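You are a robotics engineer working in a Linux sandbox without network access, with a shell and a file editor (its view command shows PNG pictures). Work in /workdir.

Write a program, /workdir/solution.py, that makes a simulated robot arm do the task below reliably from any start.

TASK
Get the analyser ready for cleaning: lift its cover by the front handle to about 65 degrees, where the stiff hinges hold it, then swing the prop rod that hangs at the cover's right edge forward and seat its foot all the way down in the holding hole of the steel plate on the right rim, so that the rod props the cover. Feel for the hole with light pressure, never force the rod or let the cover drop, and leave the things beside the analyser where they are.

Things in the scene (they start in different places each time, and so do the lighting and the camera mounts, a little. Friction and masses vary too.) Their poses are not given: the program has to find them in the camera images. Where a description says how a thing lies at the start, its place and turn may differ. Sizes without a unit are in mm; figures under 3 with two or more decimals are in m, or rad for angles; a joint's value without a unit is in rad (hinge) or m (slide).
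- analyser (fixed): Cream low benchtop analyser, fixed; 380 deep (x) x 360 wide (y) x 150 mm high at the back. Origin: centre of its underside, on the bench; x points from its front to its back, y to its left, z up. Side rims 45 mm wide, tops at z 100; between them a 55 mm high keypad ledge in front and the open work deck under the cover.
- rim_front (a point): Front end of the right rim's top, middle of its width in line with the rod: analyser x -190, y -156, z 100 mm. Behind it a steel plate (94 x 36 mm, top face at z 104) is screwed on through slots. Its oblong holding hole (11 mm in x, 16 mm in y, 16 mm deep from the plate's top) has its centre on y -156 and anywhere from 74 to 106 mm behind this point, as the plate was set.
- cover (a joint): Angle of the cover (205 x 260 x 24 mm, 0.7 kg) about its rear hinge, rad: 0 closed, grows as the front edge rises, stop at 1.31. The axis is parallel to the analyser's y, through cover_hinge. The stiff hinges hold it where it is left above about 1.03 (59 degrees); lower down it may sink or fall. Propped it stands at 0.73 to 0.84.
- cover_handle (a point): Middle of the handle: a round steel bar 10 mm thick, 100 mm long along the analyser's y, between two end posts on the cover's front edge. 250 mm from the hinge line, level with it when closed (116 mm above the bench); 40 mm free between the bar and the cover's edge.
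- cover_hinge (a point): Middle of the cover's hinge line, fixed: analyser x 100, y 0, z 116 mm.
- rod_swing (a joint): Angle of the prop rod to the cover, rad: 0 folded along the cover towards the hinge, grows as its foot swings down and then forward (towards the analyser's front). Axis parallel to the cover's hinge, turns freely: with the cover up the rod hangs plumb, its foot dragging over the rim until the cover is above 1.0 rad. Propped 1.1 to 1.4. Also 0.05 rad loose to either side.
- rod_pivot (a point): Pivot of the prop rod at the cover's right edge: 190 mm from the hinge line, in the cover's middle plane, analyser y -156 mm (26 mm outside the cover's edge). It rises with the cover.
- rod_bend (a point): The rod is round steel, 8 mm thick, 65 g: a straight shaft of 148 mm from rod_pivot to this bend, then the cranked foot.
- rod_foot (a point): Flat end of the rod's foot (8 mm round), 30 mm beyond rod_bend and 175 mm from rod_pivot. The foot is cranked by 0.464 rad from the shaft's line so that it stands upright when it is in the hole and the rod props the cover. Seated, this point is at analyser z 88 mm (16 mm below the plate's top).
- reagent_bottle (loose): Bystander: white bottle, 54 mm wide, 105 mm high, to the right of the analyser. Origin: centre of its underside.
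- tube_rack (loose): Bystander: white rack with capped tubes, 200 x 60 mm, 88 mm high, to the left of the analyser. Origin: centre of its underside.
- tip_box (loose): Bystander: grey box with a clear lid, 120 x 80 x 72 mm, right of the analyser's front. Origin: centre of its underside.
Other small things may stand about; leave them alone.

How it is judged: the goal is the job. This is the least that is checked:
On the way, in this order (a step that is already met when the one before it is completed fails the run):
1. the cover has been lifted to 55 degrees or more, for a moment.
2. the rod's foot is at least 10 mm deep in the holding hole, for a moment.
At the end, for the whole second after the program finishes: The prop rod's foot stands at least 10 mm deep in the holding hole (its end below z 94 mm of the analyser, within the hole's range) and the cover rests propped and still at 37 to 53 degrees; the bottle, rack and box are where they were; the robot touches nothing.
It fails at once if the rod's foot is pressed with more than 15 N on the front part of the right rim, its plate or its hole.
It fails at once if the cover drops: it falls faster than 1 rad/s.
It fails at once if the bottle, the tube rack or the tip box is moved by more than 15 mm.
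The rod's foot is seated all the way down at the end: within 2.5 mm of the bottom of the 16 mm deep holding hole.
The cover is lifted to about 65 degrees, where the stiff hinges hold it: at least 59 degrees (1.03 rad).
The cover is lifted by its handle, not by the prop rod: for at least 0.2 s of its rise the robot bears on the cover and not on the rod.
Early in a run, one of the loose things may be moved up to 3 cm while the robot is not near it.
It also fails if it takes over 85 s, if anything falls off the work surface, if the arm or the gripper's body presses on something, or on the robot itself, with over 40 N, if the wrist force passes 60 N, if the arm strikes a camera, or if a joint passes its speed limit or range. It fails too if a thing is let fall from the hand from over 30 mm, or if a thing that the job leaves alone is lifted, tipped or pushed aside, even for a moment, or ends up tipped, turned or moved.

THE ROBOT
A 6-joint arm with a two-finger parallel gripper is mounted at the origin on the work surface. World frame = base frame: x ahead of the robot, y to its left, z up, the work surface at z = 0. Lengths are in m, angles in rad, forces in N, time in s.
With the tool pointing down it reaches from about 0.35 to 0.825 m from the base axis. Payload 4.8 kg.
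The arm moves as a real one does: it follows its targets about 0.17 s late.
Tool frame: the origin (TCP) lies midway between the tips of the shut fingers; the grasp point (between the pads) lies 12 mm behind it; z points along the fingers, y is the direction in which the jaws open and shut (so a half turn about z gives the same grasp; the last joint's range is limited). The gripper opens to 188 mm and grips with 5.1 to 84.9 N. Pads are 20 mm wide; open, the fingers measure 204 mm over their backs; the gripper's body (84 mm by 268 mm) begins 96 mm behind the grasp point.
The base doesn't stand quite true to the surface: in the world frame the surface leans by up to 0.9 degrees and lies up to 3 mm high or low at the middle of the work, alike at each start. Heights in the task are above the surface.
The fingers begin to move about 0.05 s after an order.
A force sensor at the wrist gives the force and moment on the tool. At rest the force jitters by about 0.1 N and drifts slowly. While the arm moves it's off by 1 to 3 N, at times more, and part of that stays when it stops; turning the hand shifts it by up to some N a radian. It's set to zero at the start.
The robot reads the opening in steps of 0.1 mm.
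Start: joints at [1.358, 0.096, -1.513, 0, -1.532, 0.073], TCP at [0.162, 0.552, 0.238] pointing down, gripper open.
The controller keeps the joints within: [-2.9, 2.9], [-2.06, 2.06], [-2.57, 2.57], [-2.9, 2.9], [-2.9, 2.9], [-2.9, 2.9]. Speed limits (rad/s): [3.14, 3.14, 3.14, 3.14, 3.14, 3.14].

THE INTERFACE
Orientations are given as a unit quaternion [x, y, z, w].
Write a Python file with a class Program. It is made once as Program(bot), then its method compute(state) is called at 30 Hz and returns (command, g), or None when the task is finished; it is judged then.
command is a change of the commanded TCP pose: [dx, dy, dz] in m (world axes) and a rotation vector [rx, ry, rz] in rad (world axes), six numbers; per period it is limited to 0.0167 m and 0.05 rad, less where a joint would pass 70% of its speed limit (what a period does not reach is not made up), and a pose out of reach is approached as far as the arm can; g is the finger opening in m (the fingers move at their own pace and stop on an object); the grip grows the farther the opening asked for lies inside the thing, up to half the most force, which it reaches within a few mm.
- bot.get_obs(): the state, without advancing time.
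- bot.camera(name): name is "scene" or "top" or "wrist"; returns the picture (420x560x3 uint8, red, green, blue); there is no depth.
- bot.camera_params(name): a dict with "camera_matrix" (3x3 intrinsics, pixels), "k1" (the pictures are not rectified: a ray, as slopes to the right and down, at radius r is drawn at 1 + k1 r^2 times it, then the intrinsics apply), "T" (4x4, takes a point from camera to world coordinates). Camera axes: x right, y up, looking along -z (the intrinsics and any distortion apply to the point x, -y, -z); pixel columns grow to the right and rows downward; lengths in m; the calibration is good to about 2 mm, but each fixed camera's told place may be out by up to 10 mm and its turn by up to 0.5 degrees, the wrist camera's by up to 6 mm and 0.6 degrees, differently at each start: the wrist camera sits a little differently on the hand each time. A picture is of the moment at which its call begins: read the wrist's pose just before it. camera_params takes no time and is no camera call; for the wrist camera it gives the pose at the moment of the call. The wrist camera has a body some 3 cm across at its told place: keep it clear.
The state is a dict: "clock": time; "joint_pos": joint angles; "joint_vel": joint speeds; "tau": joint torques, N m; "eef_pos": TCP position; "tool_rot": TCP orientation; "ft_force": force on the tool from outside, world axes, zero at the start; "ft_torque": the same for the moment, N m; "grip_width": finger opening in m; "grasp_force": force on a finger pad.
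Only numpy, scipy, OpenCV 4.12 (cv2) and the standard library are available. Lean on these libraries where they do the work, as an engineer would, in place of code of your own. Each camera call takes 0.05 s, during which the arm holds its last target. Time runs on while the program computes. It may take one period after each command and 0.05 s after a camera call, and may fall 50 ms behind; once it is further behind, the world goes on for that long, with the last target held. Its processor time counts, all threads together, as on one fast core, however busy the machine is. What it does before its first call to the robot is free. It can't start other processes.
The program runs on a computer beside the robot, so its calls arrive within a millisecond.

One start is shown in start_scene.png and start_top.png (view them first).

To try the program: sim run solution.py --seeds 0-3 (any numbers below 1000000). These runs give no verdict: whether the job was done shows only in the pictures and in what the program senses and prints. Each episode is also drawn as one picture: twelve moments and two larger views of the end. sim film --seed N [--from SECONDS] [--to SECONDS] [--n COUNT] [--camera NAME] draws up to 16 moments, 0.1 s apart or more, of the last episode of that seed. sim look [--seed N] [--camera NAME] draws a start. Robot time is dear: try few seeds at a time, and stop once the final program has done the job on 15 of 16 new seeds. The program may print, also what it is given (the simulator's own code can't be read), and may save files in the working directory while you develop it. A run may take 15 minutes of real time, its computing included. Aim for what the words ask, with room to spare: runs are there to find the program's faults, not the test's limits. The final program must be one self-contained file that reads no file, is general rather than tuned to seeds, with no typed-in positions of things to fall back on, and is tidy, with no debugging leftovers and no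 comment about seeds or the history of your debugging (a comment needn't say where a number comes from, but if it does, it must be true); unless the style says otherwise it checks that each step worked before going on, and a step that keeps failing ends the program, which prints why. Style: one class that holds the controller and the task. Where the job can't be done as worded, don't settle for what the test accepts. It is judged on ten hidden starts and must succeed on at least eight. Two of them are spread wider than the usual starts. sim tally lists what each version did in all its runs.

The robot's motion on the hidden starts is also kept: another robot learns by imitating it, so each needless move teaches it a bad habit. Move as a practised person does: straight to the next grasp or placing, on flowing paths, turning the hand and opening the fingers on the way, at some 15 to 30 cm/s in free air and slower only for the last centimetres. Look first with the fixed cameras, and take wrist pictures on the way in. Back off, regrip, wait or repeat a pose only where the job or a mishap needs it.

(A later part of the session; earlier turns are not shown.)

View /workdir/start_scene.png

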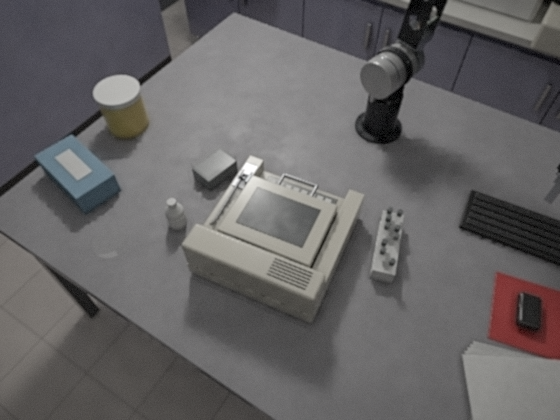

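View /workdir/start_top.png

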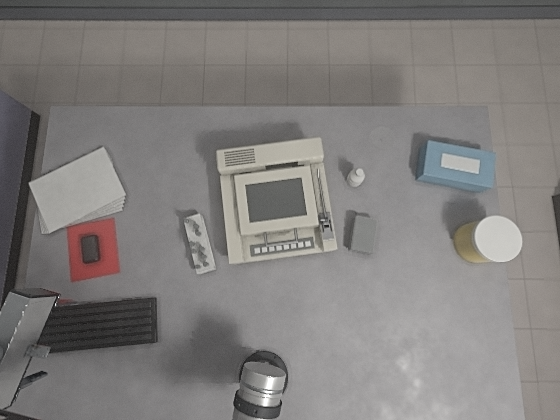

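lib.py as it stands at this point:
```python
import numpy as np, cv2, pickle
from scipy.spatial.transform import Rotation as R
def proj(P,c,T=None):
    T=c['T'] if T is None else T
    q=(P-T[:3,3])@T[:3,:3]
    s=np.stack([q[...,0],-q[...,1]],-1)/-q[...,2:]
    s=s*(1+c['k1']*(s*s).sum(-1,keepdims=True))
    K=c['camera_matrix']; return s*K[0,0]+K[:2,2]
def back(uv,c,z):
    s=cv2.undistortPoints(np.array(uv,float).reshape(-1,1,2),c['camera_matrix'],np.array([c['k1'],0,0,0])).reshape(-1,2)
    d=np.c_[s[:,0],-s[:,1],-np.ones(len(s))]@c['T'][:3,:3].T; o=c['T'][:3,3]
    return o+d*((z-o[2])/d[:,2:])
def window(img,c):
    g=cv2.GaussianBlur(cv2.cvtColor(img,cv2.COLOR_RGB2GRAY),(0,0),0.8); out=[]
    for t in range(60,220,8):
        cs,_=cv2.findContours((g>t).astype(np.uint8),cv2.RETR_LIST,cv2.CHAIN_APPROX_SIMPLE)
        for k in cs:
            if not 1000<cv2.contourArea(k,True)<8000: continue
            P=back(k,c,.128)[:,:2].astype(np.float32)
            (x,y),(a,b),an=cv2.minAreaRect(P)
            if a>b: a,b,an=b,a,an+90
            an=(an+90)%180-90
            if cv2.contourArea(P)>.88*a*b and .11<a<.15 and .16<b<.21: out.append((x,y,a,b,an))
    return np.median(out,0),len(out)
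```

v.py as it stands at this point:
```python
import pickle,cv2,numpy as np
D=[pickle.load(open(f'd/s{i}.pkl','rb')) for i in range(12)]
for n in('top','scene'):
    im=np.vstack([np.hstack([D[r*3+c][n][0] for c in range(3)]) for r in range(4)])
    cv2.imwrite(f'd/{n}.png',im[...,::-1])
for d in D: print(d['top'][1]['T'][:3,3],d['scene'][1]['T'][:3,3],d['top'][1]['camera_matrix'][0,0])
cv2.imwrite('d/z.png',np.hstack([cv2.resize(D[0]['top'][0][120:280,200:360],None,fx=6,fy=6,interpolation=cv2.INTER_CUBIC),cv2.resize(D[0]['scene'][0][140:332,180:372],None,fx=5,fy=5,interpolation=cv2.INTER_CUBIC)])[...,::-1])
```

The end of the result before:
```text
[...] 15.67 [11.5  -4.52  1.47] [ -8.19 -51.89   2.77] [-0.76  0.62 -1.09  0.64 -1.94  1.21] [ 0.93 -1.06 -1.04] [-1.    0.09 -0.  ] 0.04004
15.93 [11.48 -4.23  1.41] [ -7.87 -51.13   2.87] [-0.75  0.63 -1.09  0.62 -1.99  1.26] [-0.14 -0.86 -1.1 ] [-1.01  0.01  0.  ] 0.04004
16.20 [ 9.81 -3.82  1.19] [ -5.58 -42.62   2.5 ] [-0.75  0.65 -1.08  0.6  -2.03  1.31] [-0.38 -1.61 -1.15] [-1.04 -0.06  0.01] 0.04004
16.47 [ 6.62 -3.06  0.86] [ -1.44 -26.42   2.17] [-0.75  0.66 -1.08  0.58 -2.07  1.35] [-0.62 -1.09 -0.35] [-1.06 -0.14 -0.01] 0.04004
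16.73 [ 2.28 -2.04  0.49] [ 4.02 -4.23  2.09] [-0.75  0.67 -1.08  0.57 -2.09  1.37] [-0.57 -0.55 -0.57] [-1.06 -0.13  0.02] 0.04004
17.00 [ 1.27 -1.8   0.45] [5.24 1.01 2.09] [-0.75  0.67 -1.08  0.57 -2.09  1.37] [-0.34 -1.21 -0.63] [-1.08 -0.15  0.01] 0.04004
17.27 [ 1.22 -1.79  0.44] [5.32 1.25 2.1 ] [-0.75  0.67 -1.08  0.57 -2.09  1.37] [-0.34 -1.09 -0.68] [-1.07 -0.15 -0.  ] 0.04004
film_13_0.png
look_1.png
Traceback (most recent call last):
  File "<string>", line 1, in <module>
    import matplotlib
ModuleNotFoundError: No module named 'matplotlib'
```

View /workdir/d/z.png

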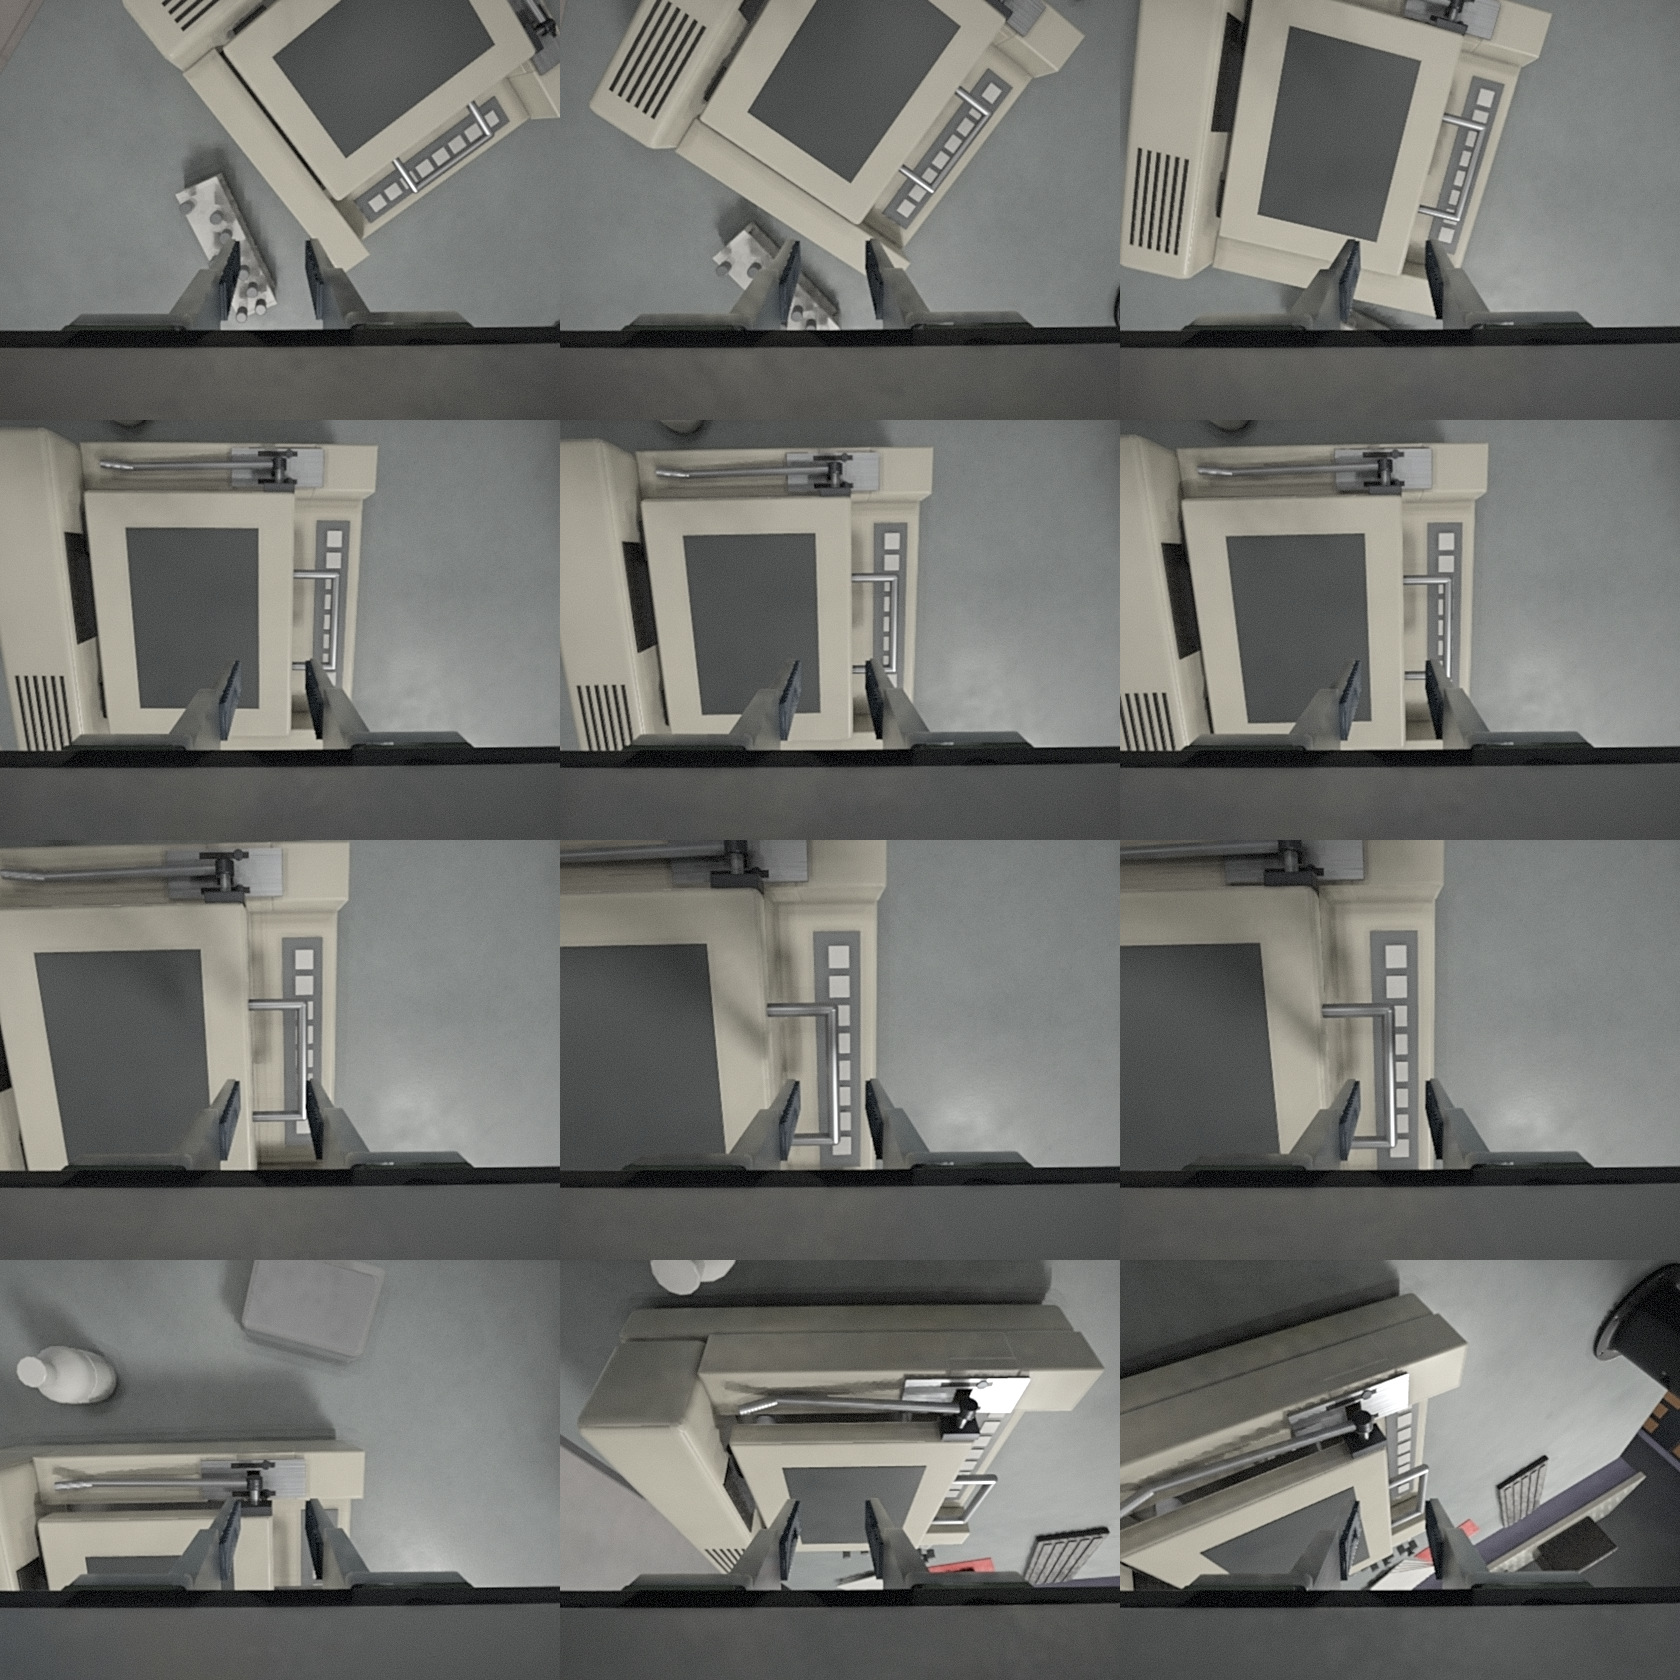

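```bash
cd /workdir; cat > ba.py <<'E'
from lib import *
from scipy.optimize import least_squares
from scipy.ndimage import map_coordinates
np.set_printoptions(precision=2,suppress=True,linewidth=200)
P,L=pickle.load(open('d/ex.pkl','rb'))
for p in P[:3]: print(p[1]['clock'],p[1]['eef_pos']*1e3,p[1]['joint_pos']*1e3)
w=(window(P[0][3],P[0][2])[0]+window(P[1][3],P[1][2])[0])/2
def M(v):
    T=np.eye(4);T[:3,:3]=R.from_rotvec(v[3:6]).as_matrix();T[:3,3]=v[:3];return T
A0=M([w[0],w[1],0,0,0,np.radians(w[4])])
def rect(x0,x1,y0,y1,z):
    u=np.linspace(.08,.92,16);o=np.ones(16);X=x0+u*(x1-x0);Y=y0+u*(y1-y0)
    return np.vstack([np.c_[o*x0,Y,o*z],np.c_[o*x1,Y,o*z],np.c_[X,o*y0,o*z],np.c_[X,o*y1,o*z]])
N=np.tile(np.repeat([[-1,0,0],[1,0,0],[0,-1,0],[0,1,0]],16,0),(2,1))
def model(m): return np.vstack([rect(-m[0],m[0],-m[1],m[1],.1285),rect(*m[2:7])])
x=np.r_[np.zeros(12),.065,.095,-.177,-.141,-.11,.11,.056,0,0]
V=P[-12:]
def pr(x,v,Q):
    A=A0@M(x[:6]); c=dict(v[2]); c['camera_matrix']=c['camera_matrix'].copy(); c['camera_matrix'][0,0]*=1+x[19]; c['k1']+=x[20]
    return proj(Q@A[:3,:3].T+A[:3,3],c,v[2]['T']@M(x[6:12]))
for it,rng in enumerate((14,10,5,3,3)):
    obs=[]
    for v in V:
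        g=cv2.GaussianBlur(v[3][...,0].astype(np.float32),(0,0),.8)
        Q=model(x[12:]);u=pr(x,v,Q);t=pr(x,v,Q+1e-3*np.cross([0,0,1],N))-u;n=np.c_[-t[:,1],t[:,0]];n/=np.linalg.norm(n,axis=1)[:,None]
        n*=np.sign(((pr(x,v,Q+1e-3*N)-u)*n).sum(1))[:,None]
        s=np.arange(-rng,rng+.1,1.);S=u[:,None]+s[:,None]*n[:,None]
        G=np.gradient(map_coordinates(g,[S[...,1],S[...,0]],order=3),axis=1);k=G[:,1:-1].argmax(1)+1;i=np.arange(len(k))
        a,b,c=G[i,k-1],G[i,k],G[i,k+1];d=s[k]+.5*(a-c)/(a-2*b+c-1e-6)
        ok=(b>6)&(b>=a)&(b>=c)&(u[:,0]>8)&(u[:,0]<552)&(u[:,1]>8)&(u[:,1]<230)
        obs.append((ok,(u+d[:,None]*n)[ok],n[ok]))
    def res(x): return [((pr(x,v,model(x[12:])[ok])-u)*n).sum(1) for v,(ok,u,n) in zip(V,obs)]
    f=lambda x:np.r_[np.concatenate(res(x))/.3,x[:12]/[.01,.01,.003,.01,.01,.02,.004,.004,.004,.007,.007,.007],x[19:]/(1e-5 if it<4 else .1)]
    x=least_squares(f,x,loss='cauchy' if it>1 else 'soft_l1',x_scale=1e-3).x
    print(x*1e3);print([(len(r),round(float(np.median(abs(r))),2)) for r in res(x) if len(r)])
    if it==3: x3=x.copy()
x=x3
out=[]
for vi,z in((3,.1),(6,.116),(9,.104)):
    X,Y=np.meshgrid(np.arange(-.21,.11,.0005),np.arange(-.2,.2,.0005));u=pr(x,V[vi],np.dstack([X,Y,X*0+z])).astype(np.float32)
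    im=cv2.remap(V[vi][3],u,None,cv2.INTER_CUBIC)
    for a in(-.19,-.15,-.105,-.09,.1): im[::4,int(round((a+.21)*2000))]=(255,0,0)
    for a in(-.18,-.156,-.135,-.05,.05,.135,.18): im[int(round((a+.2)*2000)),::4]=(255,0,0)
    out.append(im)
cv2.imwrite('d/z.png',np.hstack(out)[...,::-1])
E
python3 ba.py
```

View /workdir/d/z.png

```text
0.0 [160.98 553.36 238.13] [ 1357.48    96.46 -1513.21     4.63 -1528.13    73.24]
0.05 [160.99 553.35 238.14] [ 1357.48    96.45 -1513.2      4.59 -1528.15    73.27]
0.1 [160.97 553.38 238.17] [ 1357.48    96.42 -1513.17     4.65 -1528.12    73.28]
[   2.5     1.48   -4.24    3.88   -2.36    4.92   -3.23    3.97   -1.55    2.07   -5.21  -12.38   64.89   94.88 -170.33 -149.23 -110.04  110.11   56.97    0.      0.  ]
[(90, 0.1), (95, 0.12), (98, 0.1), (70, 0.13), (68, 0.11), (70, 0.11), (62, 0.1), (44, 0.16), (43, 0.11), (51, 0.43), (42, 12.52)]
[   2.48    2.08   -3.8     7.09   -3.14    6.22   -3.64    4.07   -0.96    1.01   -6.77  -10.78   64.87   94.82 -170.19 -153.5  -110.01  109.72   58.79    0.      0.  ]
[(94, 0.11), (99, 0.12), (96, 0.1), (74, 0.09), (72, 0.08), (69, 0.08), (64, 0.09), (48, 0.16), (48, 0.11), (54, 0.46), (32, 3.31)]
[   1.9     1.5    -3.81    6.4     0.88    3.82   -3.94    3.98   -1.08    2.28   -7.59  -13.66   64.87   94.84 -169.86 -153.07 -110.08  109.73   58.14    0.      0.  ]
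[(91, 0.07), (101, 0.07), (96, 0.08), (73, 0.1), (70, 0.07), (67, 0.07), (64, 0.1), (43, 0.14), (43, 0.11), (44, 0.16), (22, 0.57)]
[   1.95    1.62   -3.75    6.78    1.14    4.1    -4.04    3.96   -1.02    2.19   -7.67  -13.46   64.87   94.86 -169.86 -153.1  -110.11  109.75   58.05    0.      0.  ]
[(81, 0.06), (93, 0.06), (96, 0.08), (66, 0.09), (65, 0.06), (63, 0.07), (64, 0.09), (43, 0.13), (43, 0.1), (37, 0.1), (17, 0.11)]
[   1.8     1.82   -3.57    7.92    1.65    4.34   -3.91    3.78   -0.42    2.4    -7.44  -13.33   64.86   94.82 -169.87 -153.1  -110.19  109.68   57.51    1.3     1.71]
[(81, 0.05), (93, 0.06), (96, 0.08), (66, 0.08), (65, 0.06), (63, 0.07), (64, 0.1), (43, 0.14), (43, 0.08), (37, 0.11), (17, 0.16)]
```

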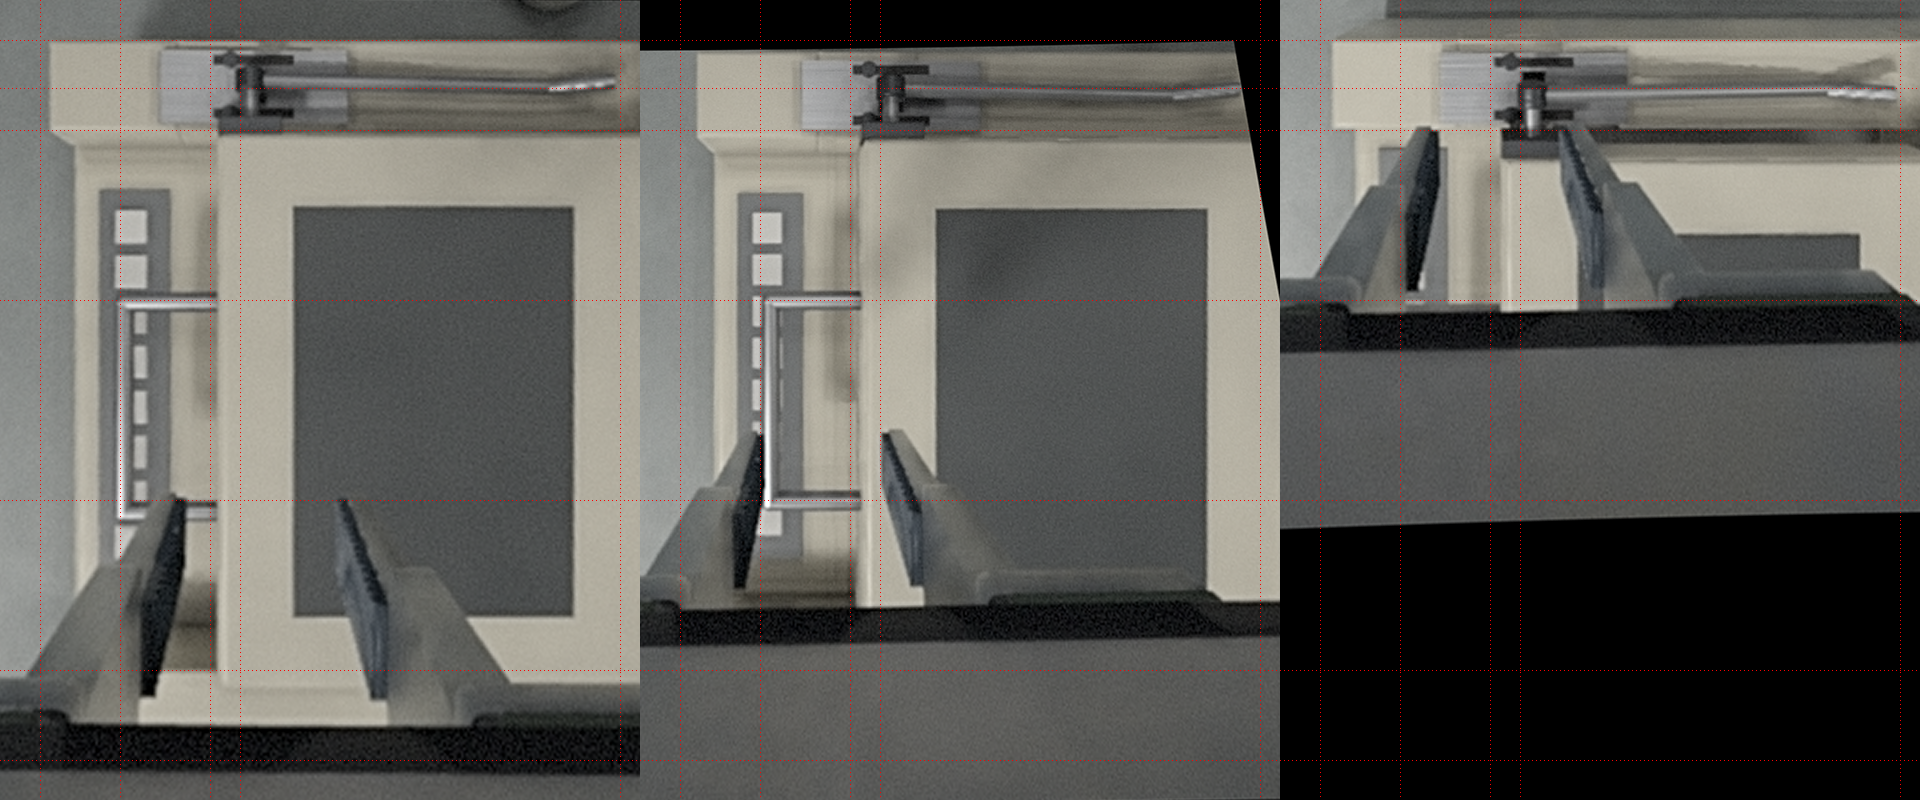

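```bash
cd /workdir; cat > kin.py <<'E'
from lib import *
from scipy.optimize import least_squares
np.set_printoptions(precision=3,suppress=True,linewidth=200)
P,L=pickle.load(open('d/ex.pkl','rb'))
Q=np.array([l[0]['joint_pos'] for l in L]);X=np.array([l[0]['eef_pos'] for l in L]);RR=R.from_quat([l[0]['tool_rot'] for l in L])
def chain(Q,s4,s6):
    r=[R.from_euler('z',Q[:,0:1])]
    for a,s,i in(('y',1,1),('y',-1,2),('z',s4,3),('y',-1,4),('z',s6,5)): r.append(r[-1]*R.from_euler(a,s*Q[:,i:i+1]))
    return r
for s4 in(1,-1):
  for s6 in(1,-1):
    r=chain(Q,s4,s6);e=r[-1].inv()*RR;sp=(e*e.mean().inv()).magnitude().max();print(s4,s6,sp,e.mean().as_rotvec())
    if sp<.02:
        A=np.concatenate([np.tile(np.eye(3)[:,2:],(len(Q),1,1)),r[0].as_matrix()[:,:,:2],r[1].as_matrix()[:,:,::2],r[2].as_matrix()[:,:,::2],r[3].as_matrix()[:,:,1:2],r[4].as_matrix()[:,:,::2]],2)
        s=np.linalg.lstsq(A.reshape(-1,A.shape[2]),X.ravel());print(s[0],s[1])
t=np.array([l[0]['clock'] for l in L]);C=np.array([l[1] for l in L])
for lag in(.1,.12,.14,.15,.16,.17,.18,.2):
    e=X-np.array([np.interp(t-lag,t[:-1],C[1:,i]) for i in range(3)]).T;print(lag,e.std(0)*1e3)
for i in range(12): o=pickle.load(open(f'd/s{i}.pkl','rb'))['obs'];print(o['eef_pos']*1e3,o['joint_pos'])
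E
python3 kin.py; sed -i 's/-.177,-.141/-.1815,-.1415/; s/(14,10,5,3,3)/(14,3,3,3,3)/; s/    obs=\[\]/    obs=[]\n    if it==1: x[14:16]=-.1815,-.1415/' ba.py; python3 ba.py | tail -4
```

View /workdir/pics/film_13_0.png

```text
1 1 7.544775970919968e-16 [-0.     0.     3.142]
[ 0.244 -0.     0.011  0.     0.386 -0.     0.537 -0.053 -0.     0.369] [0.]
1 -1 2.4449659751834893 [-0.   -0.   -0.55]
-1 1 1.0583251018277846 [0.428 0.166 3.007]
-1 -1 2.338626519065951 [ 0.    -0.361 -0.661]
0.1 [7.333 7.687 2.826]
0.12 [5.919 6.216 2.293]
0.14 [4.491 4.731 1.768]
0.15 [3.803 4.018 1.523]
0.16 [3.098 3.289 1.283]
0.17 [2.424 2.595 1.069]
0.18 [1.81  1.971 0.899]
0.2 [1.034 1.203 0.775]
[160.979 553.361 238.13 ] [ 1.357  0.096 -1.513  0.005 -1.528  0.073]
[160.974 553.355 238.11 ] [ 1.357  0.096 -1.513  0.005 -1.528  0.073]
[160.963 553.361 238.111] [ 1.357  0.096 -1.513  0.005 -1.528  0.073]
[160.956 553.358 238.114] [ 1.358  0.096 -1.513  0.005 -1.528  0.073]
[160.967 553.363 238.107] [ 1.358  0.096 -1.513  0.005 -1.528  0.073]
[160.975 553.359 238.121] [ 1.358  0.096 -1.513  0.005 -1.528  0.073]
[160.987 553.352 238.109] [ 1.357  0.096 -1.513  0.005 -1.528  0.073]
[160.98  553.345 238.121] [ 1.357  0.096 -1.513  0.005 -1.528  0.073]
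[160.964 553.352 238.099] [ 1.357  0.096 -1.513  0.005 -1.528  0.073]
[160.947 553.364 238.136] [ 1.358  0.096 -1.513  0.005 -1.528  0.073]
[160.972 553.351 238.103] [ 1.358  0.096 -1.513  0.005 -1.528  0.073]
[160.966 553.361 238.1  ] [ 1.357  0.096 -1.513  0.005 -1.528  0.073]
[   2.73    0.55   -4.37    2.7     1.08    2.31   -4.17    4.21   -0.87    3.45   -6.37  -14.82   65.01   95.15 -184.11 -142.09 -110.54  110.39   55.8     0.      0.  ]
[(65, 0.06), (67, 0.04), (69, 0.05), (50, 0.08), (48, 0.08), (47, 0.08), (44, 0.08), (30, 0.11), (29, 0.1), (25, 0.06), (6, 0.46)]
[   1.79    1.45   -3.96    5.43    3.37    4.1    -4.32    3.76    0.02    3.02   -7.98  -13.76   64.84   94.87 -184.48 -141.55 -110.31  109.9    55.76    3.37    3.6 ]
[(65, 0.05), (67, 0.04), (68, 0.05), (49, 0.06), (47, 0.06), (46, 0.07), (43, 0.1), (29, 0.11), (29, 0.08), (26, 0.09), (6, 0.61)]
```

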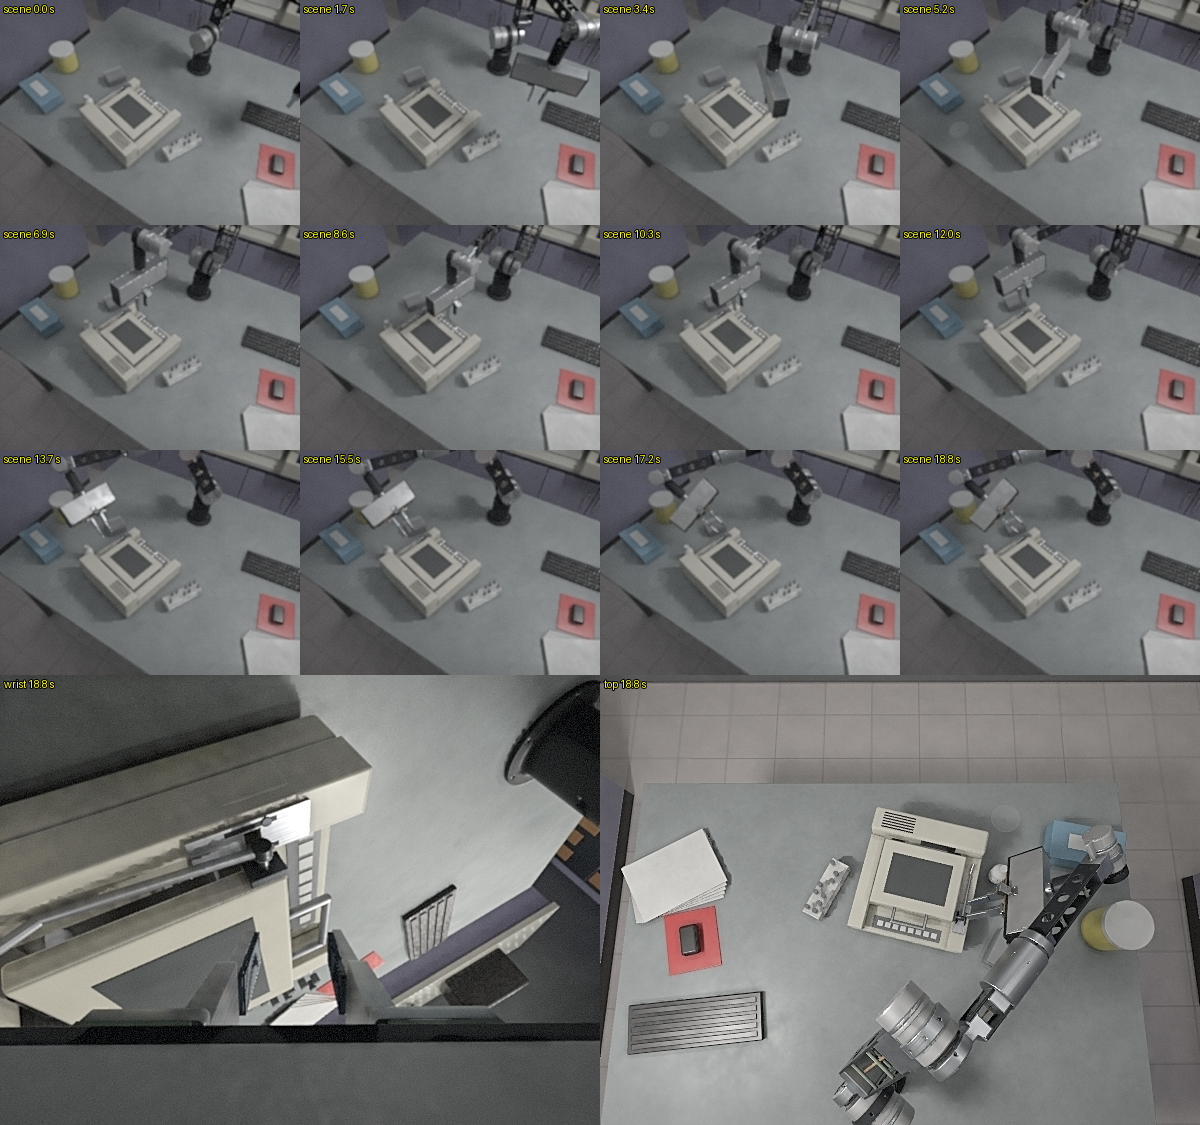

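```bash
cd /workdir; sed -i 's/-.1815,-.1415/-.170,-.130/g' ba.py; python3 ba.py | tail -4; cat > ik.py <<'E'
from lib import *
from scipy.optimize import least_squares
np.set_printoptions(precision=2,suppress=True,linewidth=200)
def rz(a):c,s=np.cos(a),np.sin(a);return np.array([[c,-s,0],[s,c,0],[0,0,1]])
def ry(a):c,s=np.cos(a),np.sin(a);return np.array([[c,0,s],[0,1,0],[-s,0,c]])
def rx(a):c,s=np.cos(a),np.sin(a);return np.array([[1,0,0],[0,c,-s],[0,s,c]])
def fk(q):
    a=rz(q[0]);b=a@ry(q[1]);c=b@ry(-q[2]);d=c@rz(q[3]);e=d@ry(-q[4])
    return np.array([0,0,.244])+.011*a[:,1]+.386*b[:,2]+.537*c[:,2]-.053*d[:,1]+.369*e[:,2],e@rz(q[5]+np.pi)
D=np.array([[0,-1,0],[-1,0,0],[0,0,-1.]])
def ik(p,r,q):
    def f(q): a,b=fk(q);return np.r_[a-p,(b-r).ravel()*.3]
    s=least_squares(f,q,method='lm');return s.x,np.linalg.norm(s.fun)
S=[(.606,-.123,-14),(.6,.13,13),(.637,.01,-12),(.545,-.165,2),(.62,.09,-8),(.573,-.133,8),(.62,-.17,14),(.64,-.2,18),(.53,.17,-15),(.53,.17,15),(.51,0,-18),(.53,-.17,-15)]
for tilt,az in((45,0),(30,0),(40,30),(40,45),(40,60),(45,90),(35,90)):
    print('tilt',tilt,'az',az)
    for x,y,w in S:
        A=rz(np.radians(w));q=np.array([-.3,.1,-1.6,0,-1.4,1.4]);o=[]
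        for p,a in(((.02,-.156,.17),0),((-.08,-.156,.145),.53)):
            for u in((.3,.6,.8,1) if a==0 else (1,)):
                r=A@ry(a)@rz(-np.radians(az*u))@rx(np.radians(tilt*u))@D
                q,e=ik(A@p+[x,y,0]+.012*r[:,2],r,q)
            o+=[q,'OUT' if e>1e-4 else '']
        print('  ',x,y,w,*o)
E
python3 ik.py
```

```text
[   2.12    1.46   -3.88    5.57    3.37    4.1    -4.29    3.92   -0.93    2.63   -7.21  -13.63   64.96   95.   -170.02 -129.56 -110.35  110.2    56.55    0.      0.  ]
[(91, 0.08), (105, 0.07), (101, 0.06), (77, 0.07), (75, 0.06), (72, 0.07), (67, 0.09), (51, 0.16), (51, 0.16), (36, 0.13), (25, 0.23)]
[   1.51    2.37   -3.59    7.09    4.26    6.26   -4.3     3.22    0.56    2.76   -8.07  -11.8    64.8    94.75 -169.73 -129.33 -110.16  109.87   55.96    5.52    3.32]
[(91, 0.05), (105, 0.07), (101, 0.06), (77, 0.06), (75, 0.07), (72, 0.07), (67, 0.09), (51, 0.14), (51, 0.13), (36, 0.15), (25, 0.28)]
tilt 45 az 0
   0.606 -0.123 -14 [-0.74  0.61 -1.15  0.69 -1.77  1.07]  [-0.72  0.72 -1.12  0.55 -2.04  1.38] 
   0.6 0.13 13 [-0.31  0.66 -1.09  0.67 -1.81  1.05]  [-0.29  0.77 -1.06  0.53 -2.08  1.35] 
   0.637 0.01 -12 [-0.56  0.49 -1.33  0.73 -1.64  1.15]  [-0.54  0.6  -1.29  0.63 -1.93  1.47] 
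   0.545 -0.165 2 [-0.74  0.82 -0.85  0.59 -2.    0.9 ]  [-0.71  0.92 -0.83  0.36 -2.24  1.15] 
   0.62 0.09 -8 [-0.46  0.41 -1.43  0.74 -1.6   1.16]  [-0.44  0.53 -1.39  0.64 -1.88  1.48] 
   0.573 -0.133 8 [-0.65  0.92 -0.71  0.6  -2.06  0.92]  [-0.62  1.02 -0.67  0.37 -2.3   1.16] 
   0.62 -0.17 14 [-0.62  1.38  0.06  0.7  -2.33  1.07] OUT [-0.59  1.44  0.04  0.42 -2.58  1.22] OUT
   0.64 -0.2 18 [-0.62  1.38  0.06  0.66 -2.31  1.  ] OUT [-0.58  1.43  0.03  0.33 -2.55  1.11] OUT
   0.53 0.17 -15 [-0.42  0.01 -1.89  0.78 -1.45  1.23]  [-0.41  0.15 -1.87  0.71 -1.72  1.53] 
   0.53 0.17 15 [-0.28  0.48 -1.34  0.66 -1.75  1.01]  [-0.25  0.59 -1.32  0.51 -2.    1.31] 
   0.51 0 -18 [-0.72  0.17 -1.72  0.71 -1.61  1.06]  [-0.7   0.29 -1.71  0.58 -1.86  1.37] 
   0.53 -0.17 -15 [-0.87  0.56 -1.23  0.64 -1.81  0.97]  [-0.84  0.67 -1.21  0.47 -2.06  1.27] 
tilt 30 az 0
   0.606 -0.123 -14 [-0.64  0.49 -1.24  0.48 -1.63  1.15]  [-0.61  0.67 -1.13  0.35 -1.99  1.39] 
   0.6 0.13 13 [-0.22  0.52 -1.19  0.47 -1.66  1.11]  [-0.18  0.7  -1.08  0.32 -2.02  1.35] 
   0.637 0.01 -12 [-0.45  0.38 -1.37  0.51 -1.53  1.27]  [-0.43  0.57 -1.26  0.43 -1.91  1.52] 
   0.545 -0.165 2 [-0.66  0.64 -1.04  0.4  -1.8   0.9 ]  [-0.61  0.8  -0.95  0.16 -2.11  1.1 ] 
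   0.62 0.09 -8 [-0.34  0.31 -1.46  0.51 -1.49  1.3 ]  [-0.32  0.5  -1.35  0.45 -1.87  1.54] 
   0.573 -0.133 8 [-0.58  0.72 -0.92  0.4  -1.84  0.9 ]  [-0.53  0.88 -0.82  0.15 -2.15  1.08] 
   0.62 -0.17 14 [-0.55  1.05 -0.4   0.4  -2.05  0.89]  [-0.51  1.39  0.01  0.11 -2.49  1.03] OUT
   0.64 -0.2 18 [-0.55  1.31  0.04  0.42 -2.21  0.91] OUT [-0.5   1.38  0.    0.04 -2.44  0.92] OUT
   0.53 0.17 -15 [-0.26 -0.07 -1.88  0.54 -1.37  1.46]  [-0.26  0.13 -1.8   0.53 -1.72  1.66] 
   0.53 0.17 15 [-0.17  0.34 -1.42  0.47 -1.61  1.1 ]  [-0.13  0.52 -1.34  0.32 -1.94  1.33] 
   0.51 0 -18 [-0.58  0.05 -1.76  0.5  -1.5   1.22]  [-0.56  0.24 -1.69  0.4  -1.82  1.45] 
   0.53 -0.17 -15 [-0.77  0.41 -1.34  0.45 -1.66  1.04]  [-0.73  0.58 -1.25  0.28 -1.98  1.27] 
tilt 40 az 30
   0.606 -0.123 -14 [-0.76  0.28 -1.55  0.72 -1.37  1.41]  [-0.71  0.4  -1.43  0.47 -1.69  1.76] 
   0.6 0.13 13 [-0.34  0.32 -1.5   0.71 -1.4   1.38]  [-0.28  0.44 -1.38  0.45 -1.72  1.72] 
   0.637 0.01 -12 [-0.54  0.16 -1.69  0.73 -1.24  1.53]  [-0.5   0.29 -1.57  0.52 -1.6   1.89] 
   0.545 -0.165 2 [-0.8   0.48 -1.3   0.66 -1.61  1.2 ]  [-0.74  0.58 -1.2   0.34 -1.86  1.5 ] 
   0.62 0.09 -8 [-0.43  0.08 -1.77  0.73 -1.2   1.56]  [-0.39  0.21 -1.65  0.54 -1.57  1.92] 
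   0.573 -0.133 8 [-0.71  0.55 -1.2   0.66 -1.64  1.2 ]  [-0.65  0.65 -1.1   0.34 -1.9   1.5 ] 
   0.62 -0.17 14 [-0.68  0.82 -0.82  0.65 -1.78  1.22]  [-0.62  0.94 -0.67  0.32 -2.06  1.47] 
   0.64 -0.2 18 [-0.67  1.03 -0.48  0.66 -1.91  1.24]  [-0.61  1.24 -0.17  0.32 -2.26  1.47] 
   0.53 0.17 -15 [-0.33 -0.36 -2.18  0.71 -1.09  1.77]  [-0.31 -0.2  -2.06  0.59 -1.46  2.09] 
   0.53 0.17 15 [-0.3   0.15 -1.7   0.71 -1.38  1.36]  [-0.24  0.27 -1.6   0.45 -1.68  1.71] 
   0.51 0 -18 [-0.72 -0.18 -2.03  0.73 -1.28  1.48]  [-0.66 -0.05 -1.93  0.51 -1.59  1.84] 
   0.53 -0.17 -15 [-0.9   0.23 -1.61  0.7  -1.44  1.31]  [-0.84  0.34 -1.51  0.42 -1.73  1.65] 
tilt 40 az 45
   0.606 -0.123 -14 [-0.74  0.13 -1.72  0.73 -1.17  1.6 ]  [-0.68  0.25 -1.58  0.43 -1.53  1.99] 
   0.6 0.13 13 [-0.33  0.17 -1.68  0.73 -1.21  1.56]  [-0.26  0.28 -1.53  0.42 -1.56  1.94] 
   0.637 0.01 -12 [-0.51  0.01 -1.85  0.72 -1.04  1.76]  [-0.46  0.14 -1.7   0.46 -1.44  2.14] 
   0.545 -0.165 2 [-0.82  0.34 -1.48  0.7  -1.43  1.36]  [-0.74  0.42 -1.37  0.34 -1.69  1.69] 
   0.62 0.09 -8 [-0.38 -0.06 -1.92  0.71 -1.    1.81]  [-0.34  0.07 -1.77  0.47 -1.42  2.18] 
   0.573 -0.133 8 [-0.73  0.4  -1.4   0.7  -1.45  1.36]  [-0.65  0.49 -1.28  0.33 -1.71  1.68] 
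   0.62 -0.17 14 [-0.7   0.64 -1.07  0.69 -1.56  1.36]  [-0.63  0.74 -0.93  0.31 -1.83  1.64] 
   0.64 -0.2 18 [-0.7   0.81 -0.82  0.68 -1.67  1.36]  [-0.63  0.92 -0.65  0.3  -1.95  1.6 ] 
   0.53 0.17 -15 [-0.21 -0.53 -2.3   0.58 -0.91  2.15]  [-0.21 -0.35 -2.15  0.48 -1.34  2.43] 
   0.53 0.17 15 [-0.3   0.   -1.86  0.73 -1.21  1.55]  [-0.22  0.11 -1.73  0.42 -1.53  1.94] 
   0.51 0 -18 [-0.68 -0.36 -2.17  0.71 -1.12  1.74]  [-0.61 -0.21 -2.04  0.45 -1.47  2.11] 
   0.53 -0.17 -15 [-0.9   0.09 -1.77  0.73 -1.26  1.49]  [-0.83  0.19 -1.65  0.4  -1.57  1.87] 
tilt 40 az 60
   0.606 -0.123 -14 [-0.69 -0.01 -1.87  0.7  -0.97  1.85]  [-0.62  0.11 -1.7   0.35 -1.38  2.25] 
   0.6 0.13 13 [-0.29  0.03 -1.83  0.71 -1.01  1.8 ]  [-0.21  0.14 -1.67  0.34 -1.4   2.2 ] 
   0.637 0.01 -12 [-0.42 -0.12 -1.98  0.63 -0.83  2.08]  [-0.38  0.02 -1.8   0.35 -1.3   2.44] 
   0.545 -0.165 2 [-0.82  0.19 -1.66  0.73 -1.24  1.54]  [-0.72  0.27 -1.53  0.3  -1.51  1.91] 
   0.62 0.09 -8 [-0.29 -0.2  -2.05  0.59 -0.8   2.16]  [-0.25 -0.05 -1.87  0.35 -1.28  2.5 ] 
   0.573 -0.133 8 [-0.73  0.26 -1.58  0.73 -1.26  1.53]  [-0.64  0.33 -1.45  0.3  -1.53  1.9 ] 
   0.62 -0.17 14 [-0.71  0.48 -1.29  0.71 -1.35  1.51]  [-0.62  0.56 -1.15  0.28 -1.62  1.83] 
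   0.64 -0.2 18 [-0.71  0.63 -1.09  0.7  -1.44  1.5 ]  [-0.62  0.72 -0.93  0.27 -1.7   1.78] 
   0.53 0.17 -15 [-0.02 -0.67 -2.41  0.27 -0.74  2.73]  [-0.06 -0.46 -2.21  0.32 -1.25  2.83] 
   0.53 0.17 15 [-0.25 -0.15 -2.    0.71 -1.01  1.81]  [-0.16 -0.03 -1.85  0.34 -1.39  2.21] 
   0.51 0 -18 [-0.57 -0.53 -2.3   0.6  -0.93  2.11]  [-0.51 -0.36 -2.13  0.35 -1.35  2.44] 
   0.53 -0.17 -15 [-0.87 -0.07 -1.92  0.72 -1.07  1.72]  [-0.78  0.04 -1.78  0.34 -1.42  2.12] 
tilt 45 az 90
   0.606 -0.123 -14 [-0.47 -0.25 -2.16  0.35 -0.48  2.67]  [-0.43 -0.15 -1.97  0.05 -1.07  2.93] 
   0.6 0.13 13 [-0.09 -0.22 -2.13  0.46 -0.52  2.51]  [-0.04 -0.12 -1.95  0.08 -1.08  2.85] 
   0.637 0.01 -12 [-0.14 -0.3  -2.25 -0.13 -0.42  3.31]  [-0.15 -0.19 -2.01 -0.02 -1.06  3.21] 
   0.545 -0.165 2 [-0.74 -0.11 -2.    0.77 -0.79  1.93]  [-0.63 -0.05 -1.86  0.17 -1.13  2.42] 
   0.62 0.09 -8 [ 0.02 -0.37 -2.31 -0.27 -0.43  3.51]  [ 0.   -0.24 -2.06 -0.04 -1.07  3.3 ] 
   0.573 -0.133 8 [-0.67 -0.03 -1.93  0.78 -0.81  1.91]  [-0.55  0.02 -1.8   0.18 -1.13  2.39] 
   0.62 -0.17 14 [-0.67  0.19 -1.69  0.8  -0.9   1.82]  [-0.57  0.23 -1.56  0.2  -1.18  2.27] 
   0.64 -0.2 18 [-0.69  0.32 -1.53  0.81 -0.97  1.77]  [-0.59  0.36 -1.41  0.21 -1.22  2.18] 
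   0.53 0.17 -15 [ 0.4  -0.71 -2.56 -0.69 -0.75  4.19]  [ 0.32 -0.55 -2.29 -0.15 -1.19  3.76] 
   0.53 0.17 15 [-0.01 -0.44 -2.3   0.37 -0.55  2.63]  [ 0.04 -0.31 -2.1   0.06 -1.1   2.9 ] 
   0.51 0 -18 [-0.15 -0.81 -2.57 -0.21 -0.62  3.43]  [-0.18 -0.61 -2.31 -0.04 -1.18  3.29] 
   0.53 -0.17 -15 [-0.68 -0.36 -2.23  0.54 -0.6   2.38]  [-0.61 -0.25 -2.05  0.1  -1.1   2.76] 
tilt 35 az 90
   0.606 -0.123 -14 [-0.44 -0.16 -2.02  0.18 -0.69  2.84]  [-0.41  0.01 -1.81  0.01 -1.25  2.97] 
   0.6 0.13 13 [-0.05 -0.14 -2.    0.24 -0.71  2.72]  [-0.01  0.02 -1.79  0.02 -1.25  2.9 ] 
   0.637 0.01 -12 [-0.14 -0.2  -2.08 -0.06 -0.65  3.24]  [-0.15 -0.03 -1.84 -0.   -1.25  3.2 ] 
   0.545 -0.165 2 [-0.66 -0.06 -1.89  0.5  -0.87  2.21]  [-0.56  0.07 -1.74  0.05 -1.27  2.54] 
   0.62 0.09 -8 [ 0.01 -0.26 -2.14 -0.14 -0.66  3.37]  [-0.01 -0.08 -1.89 -0.01 -1.25  3.27] 
   0.573 -0.133 8 [-0.58  0.01 -1.83  0.51 -0.89  2.18]  [-0.48  0.13 -1.67  0.05 -1.27  2.51] 
   0.62 -0.17 14 [-0.6   0.23 -1.59  0.55 -0.96  2.07]  [-0.5   0.33 -1.44  0.06 -1.31  2.39] 
   0.64 -0.2 18 [-0.62  0.36 -1.43  0.57 -1.03  1.99]  [-0.52  0.45 -1.28  0.06 -1.35  2.3 ] 
   0.53 0.17 -15 [ 0.33 -0.58 -2.39 -0.44 -0.86  3.94]  [ 0.23 -0.38 -2.14 -0.04 -1.3   3.64] 
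   0.53 0.17 15 [ 0.03 -0.33 -2.16  0.2  -0.73  2.8 ]  [ 0.07 -0.15 -1.96  0.02 -1.26  2.95] 
   0.51 0 -18 [-0.17 -0.64 -2.4  -0.12 -0.79  3.34]  [-0.2  -0.41 -2.16 -0.01 -1.31  3.26] 
   0.53 -0.17 -15 [-0.62 -0.27 -2.1   0.3  -0.75  2.62]  [-0.56 -0.11 -1.91  0.03 -1.26  2.83]
```

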